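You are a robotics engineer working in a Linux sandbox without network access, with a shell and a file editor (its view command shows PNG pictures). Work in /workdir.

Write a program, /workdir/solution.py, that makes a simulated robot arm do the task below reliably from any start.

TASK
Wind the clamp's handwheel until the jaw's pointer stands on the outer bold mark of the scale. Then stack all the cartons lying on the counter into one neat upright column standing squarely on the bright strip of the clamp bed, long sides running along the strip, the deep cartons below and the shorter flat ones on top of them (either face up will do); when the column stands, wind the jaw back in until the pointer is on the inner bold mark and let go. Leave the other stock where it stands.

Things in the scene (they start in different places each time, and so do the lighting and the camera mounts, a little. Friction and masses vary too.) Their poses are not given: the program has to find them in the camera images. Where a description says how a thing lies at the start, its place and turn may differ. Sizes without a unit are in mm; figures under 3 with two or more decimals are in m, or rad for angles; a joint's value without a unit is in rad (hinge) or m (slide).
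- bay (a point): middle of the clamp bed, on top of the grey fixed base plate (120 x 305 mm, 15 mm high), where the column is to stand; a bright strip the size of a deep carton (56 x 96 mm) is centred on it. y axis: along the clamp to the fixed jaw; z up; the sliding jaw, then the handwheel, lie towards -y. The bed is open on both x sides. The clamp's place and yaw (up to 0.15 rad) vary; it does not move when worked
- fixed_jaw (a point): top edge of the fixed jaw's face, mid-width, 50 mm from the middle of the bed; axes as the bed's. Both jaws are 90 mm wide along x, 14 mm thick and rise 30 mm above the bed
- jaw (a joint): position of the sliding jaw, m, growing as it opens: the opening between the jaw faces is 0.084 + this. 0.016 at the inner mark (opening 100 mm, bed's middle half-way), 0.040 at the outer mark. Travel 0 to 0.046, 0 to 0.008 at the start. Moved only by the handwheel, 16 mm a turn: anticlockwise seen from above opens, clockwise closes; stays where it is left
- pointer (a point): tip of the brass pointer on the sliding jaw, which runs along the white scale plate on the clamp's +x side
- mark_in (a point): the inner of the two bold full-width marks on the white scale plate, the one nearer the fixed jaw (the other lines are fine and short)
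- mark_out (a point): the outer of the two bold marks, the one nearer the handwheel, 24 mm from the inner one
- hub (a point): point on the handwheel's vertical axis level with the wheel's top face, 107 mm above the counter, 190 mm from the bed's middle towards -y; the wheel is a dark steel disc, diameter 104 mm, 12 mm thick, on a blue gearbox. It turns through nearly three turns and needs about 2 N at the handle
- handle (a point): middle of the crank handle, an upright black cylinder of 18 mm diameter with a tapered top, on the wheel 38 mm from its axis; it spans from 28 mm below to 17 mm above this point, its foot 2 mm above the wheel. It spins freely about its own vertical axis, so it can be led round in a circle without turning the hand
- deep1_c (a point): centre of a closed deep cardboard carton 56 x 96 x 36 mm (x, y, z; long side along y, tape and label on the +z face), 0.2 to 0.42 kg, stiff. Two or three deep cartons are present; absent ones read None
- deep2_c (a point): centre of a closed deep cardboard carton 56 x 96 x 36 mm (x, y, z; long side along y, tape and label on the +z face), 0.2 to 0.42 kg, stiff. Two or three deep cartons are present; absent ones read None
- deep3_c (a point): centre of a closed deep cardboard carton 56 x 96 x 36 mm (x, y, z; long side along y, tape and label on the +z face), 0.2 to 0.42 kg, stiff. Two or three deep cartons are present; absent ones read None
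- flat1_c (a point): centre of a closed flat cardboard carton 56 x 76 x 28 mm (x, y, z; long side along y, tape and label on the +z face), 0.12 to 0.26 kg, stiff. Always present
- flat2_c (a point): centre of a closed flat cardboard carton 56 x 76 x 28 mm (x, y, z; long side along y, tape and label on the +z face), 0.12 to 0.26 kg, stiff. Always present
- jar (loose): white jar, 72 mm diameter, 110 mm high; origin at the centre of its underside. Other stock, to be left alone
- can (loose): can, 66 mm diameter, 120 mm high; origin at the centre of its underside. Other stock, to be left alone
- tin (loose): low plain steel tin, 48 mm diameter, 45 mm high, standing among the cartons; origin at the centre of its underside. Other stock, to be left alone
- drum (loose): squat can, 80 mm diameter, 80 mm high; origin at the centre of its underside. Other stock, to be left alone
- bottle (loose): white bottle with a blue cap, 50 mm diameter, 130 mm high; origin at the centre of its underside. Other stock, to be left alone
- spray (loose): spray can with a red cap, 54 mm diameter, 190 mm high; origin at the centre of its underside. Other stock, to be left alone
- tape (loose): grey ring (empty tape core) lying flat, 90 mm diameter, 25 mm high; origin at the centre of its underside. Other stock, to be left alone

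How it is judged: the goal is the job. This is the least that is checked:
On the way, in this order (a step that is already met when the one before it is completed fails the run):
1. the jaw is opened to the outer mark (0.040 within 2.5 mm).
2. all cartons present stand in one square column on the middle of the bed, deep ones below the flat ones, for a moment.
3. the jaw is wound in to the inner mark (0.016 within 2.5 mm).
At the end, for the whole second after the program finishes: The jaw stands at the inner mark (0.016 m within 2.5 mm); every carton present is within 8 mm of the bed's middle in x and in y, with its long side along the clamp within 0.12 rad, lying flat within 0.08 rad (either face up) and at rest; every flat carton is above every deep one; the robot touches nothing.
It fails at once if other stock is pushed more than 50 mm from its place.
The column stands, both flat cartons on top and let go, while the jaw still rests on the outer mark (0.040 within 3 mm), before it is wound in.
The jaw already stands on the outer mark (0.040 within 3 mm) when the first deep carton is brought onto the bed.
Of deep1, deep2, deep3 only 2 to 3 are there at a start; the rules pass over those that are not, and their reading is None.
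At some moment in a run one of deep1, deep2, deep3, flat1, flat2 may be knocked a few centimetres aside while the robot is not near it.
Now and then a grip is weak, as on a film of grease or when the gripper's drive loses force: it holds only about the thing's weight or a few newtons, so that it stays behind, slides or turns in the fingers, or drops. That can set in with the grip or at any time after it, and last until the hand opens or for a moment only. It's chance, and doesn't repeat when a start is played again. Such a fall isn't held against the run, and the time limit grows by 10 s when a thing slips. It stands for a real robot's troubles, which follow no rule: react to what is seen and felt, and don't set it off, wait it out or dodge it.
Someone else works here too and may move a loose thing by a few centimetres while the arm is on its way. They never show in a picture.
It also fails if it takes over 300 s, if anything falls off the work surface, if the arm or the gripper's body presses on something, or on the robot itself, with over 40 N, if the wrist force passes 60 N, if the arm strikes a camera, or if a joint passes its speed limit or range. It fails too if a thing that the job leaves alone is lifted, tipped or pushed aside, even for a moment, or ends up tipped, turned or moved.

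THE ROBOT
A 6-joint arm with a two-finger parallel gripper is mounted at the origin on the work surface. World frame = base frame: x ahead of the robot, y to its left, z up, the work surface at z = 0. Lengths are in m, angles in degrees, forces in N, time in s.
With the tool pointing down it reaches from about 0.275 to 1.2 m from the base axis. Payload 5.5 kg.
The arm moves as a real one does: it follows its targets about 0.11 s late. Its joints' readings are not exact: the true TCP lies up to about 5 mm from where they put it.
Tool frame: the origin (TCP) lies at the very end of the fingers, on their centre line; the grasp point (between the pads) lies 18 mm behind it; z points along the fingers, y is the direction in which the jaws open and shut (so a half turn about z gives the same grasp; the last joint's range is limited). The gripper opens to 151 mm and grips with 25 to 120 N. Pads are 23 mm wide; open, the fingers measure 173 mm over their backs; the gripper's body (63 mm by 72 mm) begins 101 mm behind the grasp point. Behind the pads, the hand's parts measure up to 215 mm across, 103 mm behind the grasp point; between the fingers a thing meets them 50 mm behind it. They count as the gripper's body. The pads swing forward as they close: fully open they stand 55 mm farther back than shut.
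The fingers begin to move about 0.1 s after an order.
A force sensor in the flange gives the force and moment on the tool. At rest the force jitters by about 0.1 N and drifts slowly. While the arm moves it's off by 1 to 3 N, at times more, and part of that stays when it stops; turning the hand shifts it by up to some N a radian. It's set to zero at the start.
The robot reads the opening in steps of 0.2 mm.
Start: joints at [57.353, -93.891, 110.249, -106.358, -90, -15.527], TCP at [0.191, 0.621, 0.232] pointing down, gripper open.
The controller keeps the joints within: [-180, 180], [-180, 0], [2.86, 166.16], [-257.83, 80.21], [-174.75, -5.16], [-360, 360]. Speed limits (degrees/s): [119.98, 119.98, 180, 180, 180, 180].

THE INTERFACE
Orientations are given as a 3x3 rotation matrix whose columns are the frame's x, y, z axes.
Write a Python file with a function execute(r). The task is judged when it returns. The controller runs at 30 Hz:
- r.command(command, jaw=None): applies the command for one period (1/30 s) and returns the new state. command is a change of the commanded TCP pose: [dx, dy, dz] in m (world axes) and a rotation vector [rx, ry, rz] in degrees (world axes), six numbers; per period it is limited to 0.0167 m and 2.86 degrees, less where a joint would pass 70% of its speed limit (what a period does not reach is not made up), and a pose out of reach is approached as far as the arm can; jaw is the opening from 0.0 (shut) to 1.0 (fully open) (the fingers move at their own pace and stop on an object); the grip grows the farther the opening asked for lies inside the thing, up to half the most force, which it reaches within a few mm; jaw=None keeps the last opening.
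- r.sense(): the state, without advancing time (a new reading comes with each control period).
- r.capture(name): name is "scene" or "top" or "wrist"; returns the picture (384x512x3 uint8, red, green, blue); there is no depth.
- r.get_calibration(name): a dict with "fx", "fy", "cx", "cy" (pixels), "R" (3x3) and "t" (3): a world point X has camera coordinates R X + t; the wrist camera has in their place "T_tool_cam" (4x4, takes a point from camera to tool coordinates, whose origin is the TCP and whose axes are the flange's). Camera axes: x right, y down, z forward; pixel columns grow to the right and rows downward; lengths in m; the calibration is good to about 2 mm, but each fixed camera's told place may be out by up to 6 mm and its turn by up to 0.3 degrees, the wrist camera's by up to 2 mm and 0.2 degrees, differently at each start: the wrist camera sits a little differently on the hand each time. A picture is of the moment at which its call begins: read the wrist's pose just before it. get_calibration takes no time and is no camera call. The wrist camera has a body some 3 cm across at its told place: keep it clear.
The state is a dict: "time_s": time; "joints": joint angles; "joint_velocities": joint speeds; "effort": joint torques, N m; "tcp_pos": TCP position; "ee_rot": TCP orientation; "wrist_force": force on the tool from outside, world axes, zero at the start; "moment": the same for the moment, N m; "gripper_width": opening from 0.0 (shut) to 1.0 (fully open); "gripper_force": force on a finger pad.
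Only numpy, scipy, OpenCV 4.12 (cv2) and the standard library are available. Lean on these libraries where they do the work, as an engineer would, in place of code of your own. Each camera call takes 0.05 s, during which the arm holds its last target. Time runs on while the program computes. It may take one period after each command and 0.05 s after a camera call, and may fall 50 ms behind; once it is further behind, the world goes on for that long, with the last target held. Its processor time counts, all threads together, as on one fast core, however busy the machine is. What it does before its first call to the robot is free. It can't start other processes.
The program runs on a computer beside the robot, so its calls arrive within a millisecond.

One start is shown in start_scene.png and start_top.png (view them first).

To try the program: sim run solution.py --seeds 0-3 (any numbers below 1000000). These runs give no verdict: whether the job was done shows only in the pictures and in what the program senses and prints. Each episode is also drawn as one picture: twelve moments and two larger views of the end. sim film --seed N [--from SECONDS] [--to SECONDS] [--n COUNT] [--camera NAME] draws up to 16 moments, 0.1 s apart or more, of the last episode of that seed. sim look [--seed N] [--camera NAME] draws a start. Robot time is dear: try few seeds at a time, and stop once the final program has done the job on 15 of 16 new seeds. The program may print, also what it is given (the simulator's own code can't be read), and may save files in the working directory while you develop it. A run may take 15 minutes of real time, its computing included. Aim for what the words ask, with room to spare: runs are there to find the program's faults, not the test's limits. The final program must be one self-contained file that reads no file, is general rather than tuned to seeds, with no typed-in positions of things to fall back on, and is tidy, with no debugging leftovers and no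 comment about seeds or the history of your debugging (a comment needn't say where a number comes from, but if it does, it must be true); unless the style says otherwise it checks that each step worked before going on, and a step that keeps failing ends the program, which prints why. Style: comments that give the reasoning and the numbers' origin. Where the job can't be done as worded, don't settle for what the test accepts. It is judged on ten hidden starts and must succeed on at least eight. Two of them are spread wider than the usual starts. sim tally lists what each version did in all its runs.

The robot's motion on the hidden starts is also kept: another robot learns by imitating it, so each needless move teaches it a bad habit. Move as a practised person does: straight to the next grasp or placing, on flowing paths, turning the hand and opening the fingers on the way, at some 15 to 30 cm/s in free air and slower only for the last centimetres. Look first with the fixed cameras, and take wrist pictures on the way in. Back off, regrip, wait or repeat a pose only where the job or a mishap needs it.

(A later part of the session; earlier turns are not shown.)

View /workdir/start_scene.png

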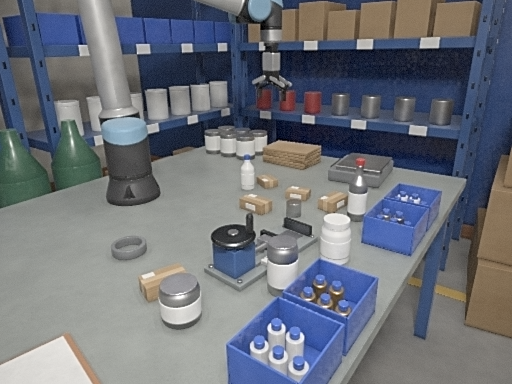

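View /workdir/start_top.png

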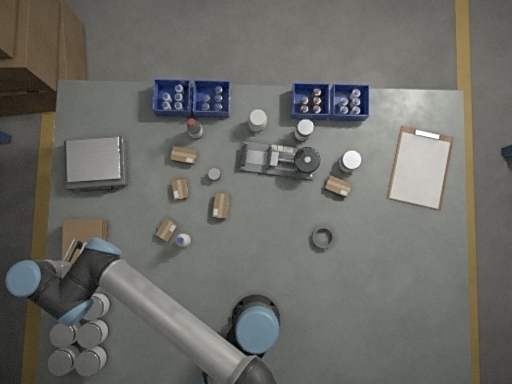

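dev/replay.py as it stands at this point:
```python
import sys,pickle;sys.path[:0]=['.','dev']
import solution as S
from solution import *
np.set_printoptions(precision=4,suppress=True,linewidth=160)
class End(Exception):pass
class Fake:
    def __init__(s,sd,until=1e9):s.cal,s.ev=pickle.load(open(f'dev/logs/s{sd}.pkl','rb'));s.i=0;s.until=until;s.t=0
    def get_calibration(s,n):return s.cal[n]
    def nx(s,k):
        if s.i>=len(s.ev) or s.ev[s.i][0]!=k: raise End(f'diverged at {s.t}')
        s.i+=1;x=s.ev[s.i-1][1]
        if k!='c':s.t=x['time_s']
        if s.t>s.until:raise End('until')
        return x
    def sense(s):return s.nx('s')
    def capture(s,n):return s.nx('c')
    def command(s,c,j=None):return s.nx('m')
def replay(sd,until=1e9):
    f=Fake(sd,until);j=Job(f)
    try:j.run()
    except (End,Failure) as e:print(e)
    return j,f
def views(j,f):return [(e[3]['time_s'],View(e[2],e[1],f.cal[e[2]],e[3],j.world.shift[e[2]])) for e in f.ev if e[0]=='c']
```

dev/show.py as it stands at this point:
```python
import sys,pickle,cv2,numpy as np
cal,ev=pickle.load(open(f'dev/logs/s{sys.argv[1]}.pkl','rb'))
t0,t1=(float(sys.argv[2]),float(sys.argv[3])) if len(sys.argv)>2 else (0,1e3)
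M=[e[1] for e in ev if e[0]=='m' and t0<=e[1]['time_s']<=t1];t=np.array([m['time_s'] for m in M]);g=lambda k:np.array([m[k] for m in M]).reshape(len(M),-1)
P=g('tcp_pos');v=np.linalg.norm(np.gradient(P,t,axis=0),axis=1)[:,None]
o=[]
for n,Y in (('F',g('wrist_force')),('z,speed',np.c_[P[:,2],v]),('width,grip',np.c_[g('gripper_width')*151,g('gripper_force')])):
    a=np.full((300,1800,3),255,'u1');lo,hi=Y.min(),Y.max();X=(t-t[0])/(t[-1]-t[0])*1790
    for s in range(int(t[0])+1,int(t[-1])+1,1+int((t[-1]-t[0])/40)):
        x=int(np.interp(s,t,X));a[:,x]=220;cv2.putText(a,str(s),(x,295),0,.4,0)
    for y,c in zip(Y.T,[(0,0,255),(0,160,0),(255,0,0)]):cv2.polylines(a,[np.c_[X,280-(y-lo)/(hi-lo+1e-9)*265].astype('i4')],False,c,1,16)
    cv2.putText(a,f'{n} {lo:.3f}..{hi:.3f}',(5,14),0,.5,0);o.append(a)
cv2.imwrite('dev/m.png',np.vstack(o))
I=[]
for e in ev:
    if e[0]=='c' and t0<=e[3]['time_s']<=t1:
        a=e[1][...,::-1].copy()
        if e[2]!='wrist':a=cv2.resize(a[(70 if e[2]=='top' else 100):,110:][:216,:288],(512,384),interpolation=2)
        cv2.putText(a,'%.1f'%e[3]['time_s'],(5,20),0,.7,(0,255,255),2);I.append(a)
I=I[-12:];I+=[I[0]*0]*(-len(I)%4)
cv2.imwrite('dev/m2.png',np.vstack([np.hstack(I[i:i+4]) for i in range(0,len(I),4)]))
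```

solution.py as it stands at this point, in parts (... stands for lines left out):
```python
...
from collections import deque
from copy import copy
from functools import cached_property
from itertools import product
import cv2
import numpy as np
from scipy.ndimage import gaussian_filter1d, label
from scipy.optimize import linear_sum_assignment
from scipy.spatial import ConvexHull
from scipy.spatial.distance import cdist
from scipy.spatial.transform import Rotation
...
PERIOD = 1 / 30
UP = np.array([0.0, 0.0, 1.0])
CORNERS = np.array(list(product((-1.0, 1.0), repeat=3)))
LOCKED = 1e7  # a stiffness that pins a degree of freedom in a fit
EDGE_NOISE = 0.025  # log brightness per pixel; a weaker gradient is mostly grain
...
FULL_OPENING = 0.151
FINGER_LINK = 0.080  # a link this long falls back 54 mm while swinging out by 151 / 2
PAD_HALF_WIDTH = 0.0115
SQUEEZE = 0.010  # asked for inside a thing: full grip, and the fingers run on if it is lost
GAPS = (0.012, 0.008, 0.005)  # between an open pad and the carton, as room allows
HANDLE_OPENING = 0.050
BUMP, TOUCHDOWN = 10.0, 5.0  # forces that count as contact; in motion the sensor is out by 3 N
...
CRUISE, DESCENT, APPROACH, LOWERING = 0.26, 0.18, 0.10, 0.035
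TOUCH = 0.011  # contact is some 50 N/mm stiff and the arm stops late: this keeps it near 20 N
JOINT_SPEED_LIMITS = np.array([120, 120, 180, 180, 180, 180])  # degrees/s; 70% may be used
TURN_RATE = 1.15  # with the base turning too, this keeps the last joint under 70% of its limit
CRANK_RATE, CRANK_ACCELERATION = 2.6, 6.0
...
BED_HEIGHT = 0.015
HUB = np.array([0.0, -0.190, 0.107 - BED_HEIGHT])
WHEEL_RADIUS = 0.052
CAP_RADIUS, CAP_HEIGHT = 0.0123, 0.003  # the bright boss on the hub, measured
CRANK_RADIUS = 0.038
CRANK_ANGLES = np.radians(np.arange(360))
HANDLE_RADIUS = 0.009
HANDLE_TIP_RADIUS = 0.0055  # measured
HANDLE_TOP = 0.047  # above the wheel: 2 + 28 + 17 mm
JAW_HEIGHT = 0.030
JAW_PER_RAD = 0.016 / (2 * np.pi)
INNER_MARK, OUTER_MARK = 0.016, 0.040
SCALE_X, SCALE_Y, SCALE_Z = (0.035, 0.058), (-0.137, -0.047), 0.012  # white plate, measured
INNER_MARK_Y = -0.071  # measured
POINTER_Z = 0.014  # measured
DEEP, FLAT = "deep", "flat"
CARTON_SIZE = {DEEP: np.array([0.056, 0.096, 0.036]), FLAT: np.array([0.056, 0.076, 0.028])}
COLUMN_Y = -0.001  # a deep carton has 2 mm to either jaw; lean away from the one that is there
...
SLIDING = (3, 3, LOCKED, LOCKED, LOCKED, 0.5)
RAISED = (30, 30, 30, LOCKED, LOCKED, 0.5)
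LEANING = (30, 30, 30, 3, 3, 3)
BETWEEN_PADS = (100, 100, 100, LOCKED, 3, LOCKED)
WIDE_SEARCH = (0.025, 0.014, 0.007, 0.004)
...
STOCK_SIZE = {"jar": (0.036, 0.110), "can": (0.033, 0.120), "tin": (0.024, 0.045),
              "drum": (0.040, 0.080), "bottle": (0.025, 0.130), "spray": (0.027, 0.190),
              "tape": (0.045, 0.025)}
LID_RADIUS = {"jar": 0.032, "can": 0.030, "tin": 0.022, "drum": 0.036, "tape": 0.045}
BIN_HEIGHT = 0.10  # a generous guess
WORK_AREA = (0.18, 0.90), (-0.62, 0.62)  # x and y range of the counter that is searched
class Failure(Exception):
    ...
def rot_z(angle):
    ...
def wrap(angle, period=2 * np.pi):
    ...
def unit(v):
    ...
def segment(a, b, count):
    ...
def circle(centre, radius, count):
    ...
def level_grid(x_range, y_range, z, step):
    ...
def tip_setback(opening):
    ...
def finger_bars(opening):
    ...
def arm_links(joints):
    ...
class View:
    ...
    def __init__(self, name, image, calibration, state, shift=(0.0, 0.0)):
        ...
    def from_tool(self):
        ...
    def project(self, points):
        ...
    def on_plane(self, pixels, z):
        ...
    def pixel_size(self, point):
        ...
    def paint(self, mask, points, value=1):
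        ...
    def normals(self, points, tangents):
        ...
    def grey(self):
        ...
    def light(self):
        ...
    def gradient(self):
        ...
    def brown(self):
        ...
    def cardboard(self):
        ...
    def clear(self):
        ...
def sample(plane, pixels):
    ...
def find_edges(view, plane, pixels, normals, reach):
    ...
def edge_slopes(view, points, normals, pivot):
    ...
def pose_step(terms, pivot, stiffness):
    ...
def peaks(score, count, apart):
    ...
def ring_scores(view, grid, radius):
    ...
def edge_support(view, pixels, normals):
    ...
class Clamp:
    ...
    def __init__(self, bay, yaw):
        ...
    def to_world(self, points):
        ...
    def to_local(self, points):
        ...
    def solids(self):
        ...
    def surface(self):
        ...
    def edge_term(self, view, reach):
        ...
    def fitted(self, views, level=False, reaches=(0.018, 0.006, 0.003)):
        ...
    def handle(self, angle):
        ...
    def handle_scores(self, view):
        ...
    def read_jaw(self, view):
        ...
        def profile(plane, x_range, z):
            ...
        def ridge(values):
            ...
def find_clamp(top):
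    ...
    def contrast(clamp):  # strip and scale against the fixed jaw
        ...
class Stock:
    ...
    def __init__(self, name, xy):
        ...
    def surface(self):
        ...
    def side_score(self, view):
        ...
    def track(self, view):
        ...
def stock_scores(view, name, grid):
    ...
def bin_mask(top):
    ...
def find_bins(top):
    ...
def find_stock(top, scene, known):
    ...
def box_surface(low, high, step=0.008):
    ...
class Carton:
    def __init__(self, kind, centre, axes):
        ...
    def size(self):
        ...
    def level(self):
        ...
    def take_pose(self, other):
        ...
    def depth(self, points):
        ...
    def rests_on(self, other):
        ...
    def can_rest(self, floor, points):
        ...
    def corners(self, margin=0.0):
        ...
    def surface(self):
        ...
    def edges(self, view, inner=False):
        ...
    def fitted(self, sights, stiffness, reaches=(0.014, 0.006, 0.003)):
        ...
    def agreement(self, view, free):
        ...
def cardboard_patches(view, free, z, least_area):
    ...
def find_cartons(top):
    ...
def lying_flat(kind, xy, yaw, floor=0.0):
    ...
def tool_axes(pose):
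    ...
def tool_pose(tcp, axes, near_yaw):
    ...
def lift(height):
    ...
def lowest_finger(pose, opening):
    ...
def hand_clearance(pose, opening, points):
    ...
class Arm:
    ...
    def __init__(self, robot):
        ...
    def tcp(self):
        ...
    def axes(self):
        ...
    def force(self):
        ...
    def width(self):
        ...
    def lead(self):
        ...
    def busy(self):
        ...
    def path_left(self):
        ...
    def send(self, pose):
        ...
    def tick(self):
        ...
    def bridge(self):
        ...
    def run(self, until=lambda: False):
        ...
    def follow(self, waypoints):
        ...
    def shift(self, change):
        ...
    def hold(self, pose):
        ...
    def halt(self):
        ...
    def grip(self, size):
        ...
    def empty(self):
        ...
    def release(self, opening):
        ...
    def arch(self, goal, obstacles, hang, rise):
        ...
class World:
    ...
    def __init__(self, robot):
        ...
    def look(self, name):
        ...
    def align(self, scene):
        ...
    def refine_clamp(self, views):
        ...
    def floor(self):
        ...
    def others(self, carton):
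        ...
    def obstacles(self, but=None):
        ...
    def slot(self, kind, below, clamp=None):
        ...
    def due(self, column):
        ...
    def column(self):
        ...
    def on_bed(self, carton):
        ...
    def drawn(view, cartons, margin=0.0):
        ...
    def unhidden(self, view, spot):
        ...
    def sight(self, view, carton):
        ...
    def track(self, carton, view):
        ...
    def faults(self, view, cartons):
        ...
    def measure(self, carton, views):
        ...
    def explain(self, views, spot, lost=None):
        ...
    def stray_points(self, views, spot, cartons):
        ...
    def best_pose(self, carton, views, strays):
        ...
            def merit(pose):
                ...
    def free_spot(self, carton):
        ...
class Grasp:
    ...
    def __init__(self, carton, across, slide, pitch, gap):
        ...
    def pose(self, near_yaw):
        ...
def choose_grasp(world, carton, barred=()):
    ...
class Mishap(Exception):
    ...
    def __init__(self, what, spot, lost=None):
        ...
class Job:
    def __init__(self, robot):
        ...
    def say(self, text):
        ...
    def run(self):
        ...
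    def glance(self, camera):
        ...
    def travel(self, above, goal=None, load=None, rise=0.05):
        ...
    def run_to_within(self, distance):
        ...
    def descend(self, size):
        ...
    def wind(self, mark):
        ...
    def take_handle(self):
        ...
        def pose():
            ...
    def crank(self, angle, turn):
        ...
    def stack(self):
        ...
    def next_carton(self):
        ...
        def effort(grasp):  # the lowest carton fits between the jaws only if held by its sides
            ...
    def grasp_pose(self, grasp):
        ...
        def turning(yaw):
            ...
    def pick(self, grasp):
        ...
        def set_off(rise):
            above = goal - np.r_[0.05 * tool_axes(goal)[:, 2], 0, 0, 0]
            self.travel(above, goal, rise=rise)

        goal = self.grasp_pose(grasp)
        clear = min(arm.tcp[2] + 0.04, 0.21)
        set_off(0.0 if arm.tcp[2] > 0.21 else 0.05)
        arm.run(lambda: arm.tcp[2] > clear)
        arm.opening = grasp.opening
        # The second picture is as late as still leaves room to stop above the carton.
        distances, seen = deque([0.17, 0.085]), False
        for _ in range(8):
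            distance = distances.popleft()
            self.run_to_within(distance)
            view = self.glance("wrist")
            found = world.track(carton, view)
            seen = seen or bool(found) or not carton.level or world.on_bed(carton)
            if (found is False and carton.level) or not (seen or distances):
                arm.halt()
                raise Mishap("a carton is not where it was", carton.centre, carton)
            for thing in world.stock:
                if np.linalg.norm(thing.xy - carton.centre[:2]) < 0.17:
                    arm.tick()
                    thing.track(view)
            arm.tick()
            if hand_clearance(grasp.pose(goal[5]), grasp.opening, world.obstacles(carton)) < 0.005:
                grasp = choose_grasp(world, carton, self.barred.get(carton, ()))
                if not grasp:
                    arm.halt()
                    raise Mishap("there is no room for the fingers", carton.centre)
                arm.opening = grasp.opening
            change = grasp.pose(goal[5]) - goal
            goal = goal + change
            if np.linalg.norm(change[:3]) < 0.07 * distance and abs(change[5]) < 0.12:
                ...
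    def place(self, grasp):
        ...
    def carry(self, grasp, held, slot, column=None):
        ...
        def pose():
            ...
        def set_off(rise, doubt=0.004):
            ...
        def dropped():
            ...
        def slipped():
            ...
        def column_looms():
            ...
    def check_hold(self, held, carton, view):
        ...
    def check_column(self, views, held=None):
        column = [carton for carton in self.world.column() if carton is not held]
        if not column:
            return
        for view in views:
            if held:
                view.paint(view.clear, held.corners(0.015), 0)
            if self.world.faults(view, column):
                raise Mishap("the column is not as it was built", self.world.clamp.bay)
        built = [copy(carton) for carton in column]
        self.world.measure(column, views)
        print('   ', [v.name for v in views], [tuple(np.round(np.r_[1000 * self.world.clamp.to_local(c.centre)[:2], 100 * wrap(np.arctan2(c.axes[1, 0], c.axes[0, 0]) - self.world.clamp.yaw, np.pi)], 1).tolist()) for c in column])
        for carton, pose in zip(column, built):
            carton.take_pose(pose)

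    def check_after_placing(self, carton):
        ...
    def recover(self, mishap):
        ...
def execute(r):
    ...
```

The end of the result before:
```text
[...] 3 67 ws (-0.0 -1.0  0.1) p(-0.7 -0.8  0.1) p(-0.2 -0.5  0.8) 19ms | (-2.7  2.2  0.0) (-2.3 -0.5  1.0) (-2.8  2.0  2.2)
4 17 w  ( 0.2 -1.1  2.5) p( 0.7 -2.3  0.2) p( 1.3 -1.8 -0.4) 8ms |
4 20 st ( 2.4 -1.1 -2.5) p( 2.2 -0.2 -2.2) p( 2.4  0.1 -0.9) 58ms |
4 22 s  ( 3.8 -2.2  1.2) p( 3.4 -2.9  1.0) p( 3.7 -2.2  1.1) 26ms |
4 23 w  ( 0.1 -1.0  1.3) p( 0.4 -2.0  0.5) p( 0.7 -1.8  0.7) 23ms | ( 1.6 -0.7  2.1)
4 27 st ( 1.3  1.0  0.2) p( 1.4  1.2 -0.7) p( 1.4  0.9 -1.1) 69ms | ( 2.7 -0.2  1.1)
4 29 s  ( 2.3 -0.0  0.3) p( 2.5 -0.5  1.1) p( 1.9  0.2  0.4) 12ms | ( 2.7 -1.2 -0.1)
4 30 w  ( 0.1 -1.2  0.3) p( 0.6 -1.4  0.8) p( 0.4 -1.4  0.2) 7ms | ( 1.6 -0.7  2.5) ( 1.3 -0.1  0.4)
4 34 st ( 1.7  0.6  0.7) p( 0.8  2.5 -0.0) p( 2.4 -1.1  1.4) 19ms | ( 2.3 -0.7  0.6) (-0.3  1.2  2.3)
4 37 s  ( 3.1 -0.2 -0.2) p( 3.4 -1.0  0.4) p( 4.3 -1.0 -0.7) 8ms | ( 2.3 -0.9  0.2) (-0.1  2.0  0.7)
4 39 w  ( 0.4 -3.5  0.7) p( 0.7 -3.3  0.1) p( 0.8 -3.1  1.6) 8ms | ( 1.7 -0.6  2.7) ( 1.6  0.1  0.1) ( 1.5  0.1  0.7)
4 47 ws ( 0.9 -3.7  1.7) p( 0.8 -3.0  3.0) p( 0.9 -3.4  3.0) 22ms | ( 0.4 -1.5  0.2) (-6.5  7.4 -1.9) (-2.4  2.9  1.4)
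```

```bash
cd /workdir; cp dev/rec.py dev/old.py; python3 - <<'E'
import sys,io,contextlib;sys.path.insert(0,'dev')
s=open('dev/old.py').read().replace("            goal = goal + change\n","            goal = goal + change;print('      t %.1f'%arm.state['time_s'],distance,found,np.round(change*1e3),np.round(carton.agreement(*world.sight(view,carton)),2),grasp.across,grasp.slide,grasp.opening,'z',arm.tcp[2].round(3))\n").replace("        print('   ', [v","        ('   ', [v")
import types;m=types.ModuleType('solution');exec(s,m.__dict__);sys.modules['solution']=m
from replay import *
for sd in (2,3):j,f=replay(sd,60)
for e in f.ev:
    if e[0]=='m' and (28.3<e[1]['time_s']<29.1 or 14.2<e[1]['time_s']<14.9):s=e[1];print('%.2f'%s['time_s'],s['tcp_pos'],s['wrist_force'].round(1),'%.1f %.2f'%(s['gripper_width']*151,s['gripper_force']))
E
cat > dev/th.py <<'E'
import os,sys
pre='numpy' in sys.modules
import numpy as np,time
def execute(r):
    a=np.random.rand(3000,3);b=np.random.rand(3,200);t=time.process_time();w=time.time()
    for i in range(50):a@b
    print(pre,{k:v for k,v in os.environ.items() if 'THREAD' in k},time.process_time()-t,time.time()-w)
E
sim run dev/th.py --seeds 0; python3 dev/show.py 3 36 45
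```

View /workdir/dev/m2.png

```text
   5.8 s  the wheel binds
   5.9 s  pointer at 5.0 mm, wanted at 40
   8.6 s  the wheel binds
   8.7 s  pointer at 6.8 mm, wanted at 40
  10.9 s  missed the handle
  12.9 s  missed the handle
  20.5 s  pointer at 40.0 mm, wanted at 40
      t 23.9 0.17 True [17. -4.  0. -0.  0. -9.] [0.96 1.  ] 0 0 0.08 z 0.126
  23.9 s  the carton or its neighbours have moved; aiming anew
      t 24.4 0.085 True [-0.  1.  0.  0.  0.  5.] [0.97 1.01] 0 0 0.08 z 0.044
  25.6 s  the carton slipped out of the fingers; looking again
      t 28.7 0.17 True [-1.  1.  0.  0.  0.  4.] [0.96 1.02] 0 0 0.08 z 0.13
      t 29.2 0.085 True [-1.  1.  0. -0. -0. -8.] [0.97 1.01] 0 0 0.08 z 0.049
  34.5 s  deep carton set on the column
      t 37.3 0.17 True [  4.   7.  -0.   0.   0. -28.] [0.98 0.98] 0 0 0.08 z 0.144
      t 37.9 0.085 True [-1. -0. -0. -0. -0.  5.] [0.98 1.01] 0 0 0.08 z 0.05
  43.2 s  deep carton set on the column
      t 45.5 0.17 None [0. 0. 0. 0. 0. 0.] [0.82 0.24] 0 0 0.08 z 0.096
      t 46.0 0.085 True [  0.   7.   0.  -0.  -0. -45.] [0.97 0.93] 0 0 0.08 z 0.062
  46.0 s  the carton or its neighbours have moved; aiming anew
      t 46.1 0.085 True [ 1. -0.  0. -0. -0. -3.] [0.98 1.  ] 0 0 0.08 z 0.061
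  51.2 s  deep carton set on the column
      t 53.1 0.17 True [ -0.   4.   0.   0.   0. -63.] [0.97 1.01] 0 0 0.08 z 0.139
      t 53.6 0.085 True [ 1.  1. -0. -0. -0. -9.] [0.98 1.01] 0 0 0.08 z 0.056
  57.9 s  flat carton set on the column
      t 59.8 0.17 None [0. 0. 0. 0. 0. 0.] [0.76 0.4 ] 0 0 0.08 z 0.109
until
  11.3 s  pointer at 39.8 mm, wanted at 40
      t 12.9 0.17 True [-15.  25.  -0.  -0.   0. -37.] [0.98 0.82] 0 0 0.08 z 0.12
  12.9 s  the carton or its neighbours have moved; aiming anew
      t 13.3 0.085 True [ 0.  0. -0. -0. -0.  8.] [0.99 1.  ] 0 0 0.08 z 0.056
  14.8 s  the carton slipped out of the fingers; looking again
      t 17.5 0.17 True [-0.  1. -0. -0. -0. -4.] [0.97 1.02] 0 0 0.08 z 0.126
      t 17.9 0.085 True [-0.  1. -0.  0.  0. -7.] [0.98 1.01] 0 0 0.08 z 0.054
  22.6 s  deep carton set on the column
      t 24.4 0.17 None [0. 0. 0. 0. 0. 0.] [0.36 0.09] 0 0 0.08 z 0.093
      t 24.9 0.085 True [  6.   2.  -0.  -0.   0. -65.] [0.98 0.89] 0 0 0.08 z 0.062
  24.9 s  the carton or its neighbours have moved; aiming anew
      t 25.1 0.085 True [ 0.  1. -0. -0.  0. 12.] [0.99 0.99] 0 0 0.08 z 0.061
  28.7 s  the grip gave: slid 0 mm, turned 0.00 rad
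  28.9 s  the grip gave: slid 0 mm, turned 0.00 rad
  30.5 s  deep carton set on the column
      t 32.0 0.17 True [  3.   2.  -0.   0.  -0. -37.] [0.97 0.98] 0 0 0.08 z 0.104
      t 32.4 0.085 True [-0.  0.  0.  0. -0. 15.] [0.97 1.01] 0 0 0.08 z 0.051
  37.0 s  flat carton set on the column
      t 39.3 0.17 None [0. 0. 0. 0. 0. 0.] [0.66 0.28] 0 0 0.08 z 0.097
      t 39.7 0.085 True [ 6.  4. -0.  0. -0.  2.] [0.99 0.97] 0 0 0.08 z 0.06
  39.7 s  the carton or its neighbours have moved; aiming anew
      t 39.9 0.085 True [-0. -0.  0. -0.  0. -8.] [0.97 1.02] 0 0 0.08 z 0.059
  41.2 s  the column is not as it was built; looking again
      t 46.1 0.17 True [  2.  -2.  -0.   0.  -0. -14.] [0.97 1.01] 0 0 0.08 z 0.15
      t 46.7 0.085 True [-0. -0. -0. -0. -0. 16.] [0.97 1.01] 0 0 0.08 z 0.062
  50.4 s  flat carton set on the column
      t 52.7 0.17 None [0. 0. 0. 0. 0. 0.] [0.65 0.27] 0 0 0.08 z 0.097
      t 53.1 0.085 True [ 6.  4. -0.  0. -0.  1.] [0.99 0.97] 0 0 0.08 z 0.061
  53.1 s  the carton or its neighbours have moved; aiming anew
      t 53.3 0.085 True [-0. -1.  0. -0.  0. -2.] [0.96 1.01] 0 0 0.08 z 0.059
  58.3 s  flat carton set on the column
until
14.22 [ 0.3351 -0.4156  0.0037] [-1.7 -1.6  1.8] 56.0 2.75
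14.25 [ 0.3351 -0.4156  0.0037] [-1.5 -1.9  1.2] 56.0 2.77
14.28 [ 0.3351 -0.4156  0.0037] [-1.5 -2.2  0.9] 56.0 2.77
14.32 [ 0.3351 -0.4157  0.0039] [-1.7 -0.7  4.8] 55.5 19.36
14.35 [ 0.3352 -0.4158  0.004 ] [-2.1  0.3  8. ] 55.1 37.61
14.38 [ 0.3353 -0.4159  0.0041] [-2.7  1.6 11.4] 54.7 55.58
14.42 [ 0.3353 -0.416   0.0042] [-2.5  0.7 10.2] 54.4 60.83
14.45 [ 0.3353 -0.416   0.0042] [-1.5 -1.4  5.2] 54.4 61.67
14.48 [ 0.3352 -0.4158  0.0043] [ 0.1 -4.2 -1.4] 54.2 63.02
14.52 [ 0.3352 -0.4156  0.0046] [-0.3 -2.6 -3.6] 54.2 62.61
14.55 [ 0.3351 -0.4153  0.0055] [-0.6 -2.6 -4. ] 54.7 48.65
14.58 [ 0.335  -0.4151  0.0071] [-0.2 -3.  -3.7] 55.3 24.05
14.62 [ 0.335  -0.415   0.0097] [ 0.  -3.4 -4. ] 55.5 20.28
14.65 [ 0.335  -0.415   0.0134] [ 0.1 -3.2 -3.6] 55.3 17.77
14.68 [ 0.335  -0.415   0.0183] [-0.6 -3.1 -3.5] 55.3 15.59
14.72 [ 0.3351 -0.4149  0.0242] [-1.3 -3.  -2.8] 55.3 12.69
14.75 [ 0.3353 -0.4148  0.031 ] [-0.9 -2.3 -2.2] 55.3 6.88
14.78 [ 0.3357 -0.4146  0.0385] [-0.6 -3.8 -1.6] 48.5 0.00
14.82 [ 0.3364 -0.414   0.0463] [-1.9 -2.   0.7] 46.3 0.00
14.85 [ 0.3373 -0.4143  0.0518] [ 0.6 -2.6 12.7] 46.0 0.00
14.88 [ 0.3377 -0.4156  0.0513] [ 0.5 -3.8  7.5] 46.0 0.00
28.38 [ 0.5659 -0.1184  0.1097] [-2.5 -6.6 -4.7] 54.2 63.48
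28.42 [ 0.5661 -0.1225  0.1073] [-1.4 -1.4 -1.3] 54.2 63.45
28.45 [ 0.5664 -0.1265  0.1046] [-1.  -3.8 -3.7] 54.2 62.97
28.48 [ 0.5667 -0.1297  0.1015] [-1.6 -4.3 -3.4] 54.2 62.95
28.52 [ 0.5668 -0.1319  0.0983] [-1.4 -3.3 -3.7] 54.7 52.49
28.55 [ 0.5668 -0.1331  0.0952] [-0.8 -4.5 -3.6] 55.1 34.43
28.58 [ 0.5664 -0.1332  0.0934] [-2.2 -4.6 -9.4] 55.1 29.61
28.67 [ 0.5661 -0.132   0.0961] [-1.8 -3.1 -3.1] 53.6 67.61
28.70 [ 0.5664 -0.1319  0.0971] [-1.7 -2.4 -3.3] 53.6 67.62
28.78 [ 0.5666 -0.1318  0.098 ] [-1.9 -2.7 -3.7] 53.6 67.62
28.82 [ 0.5666 -0.1317  0.098 ] [-2.1 -2.6 -4.2] 53.6 67.62
28.85 [ 0.5665 -0.1317  0.098 ] [-1.9 -2.9 -3.7] 53.6 67.62
28.93 [ 0.5664 -0.1316  0.0978] [-2.  -3.  -4.4] 53.6 67.62
28.97 [ 0.5663 -0.1316  0.0977] [-1.9 -3.1 -4.4] 53.6 67.62
29.05 [ 0.5663 -0.1316  0.0977] [-1.9 -2.9 -4.2] 53.6 67.62
29.08 [ 0.5663 -0.1316  0.0977] [-1.7 -3.1 -4.1] 53.6 67.62
seed 0: ran (1.3 s)
  peaks (forces smoothed over 0.04 s; joint_speed as a share of its limit): {'wrist_N': 0.03, 'joint_speed': 0.0}
  printed:
    True {'OPENBLAS_NUM_THREADS': '1', 'OPENCV_FOR_THREADS_NUM': '1', 'OMP_NUM_THREADS': '1'} 0.038075510000000035 0.03759264945983887
1 run
```

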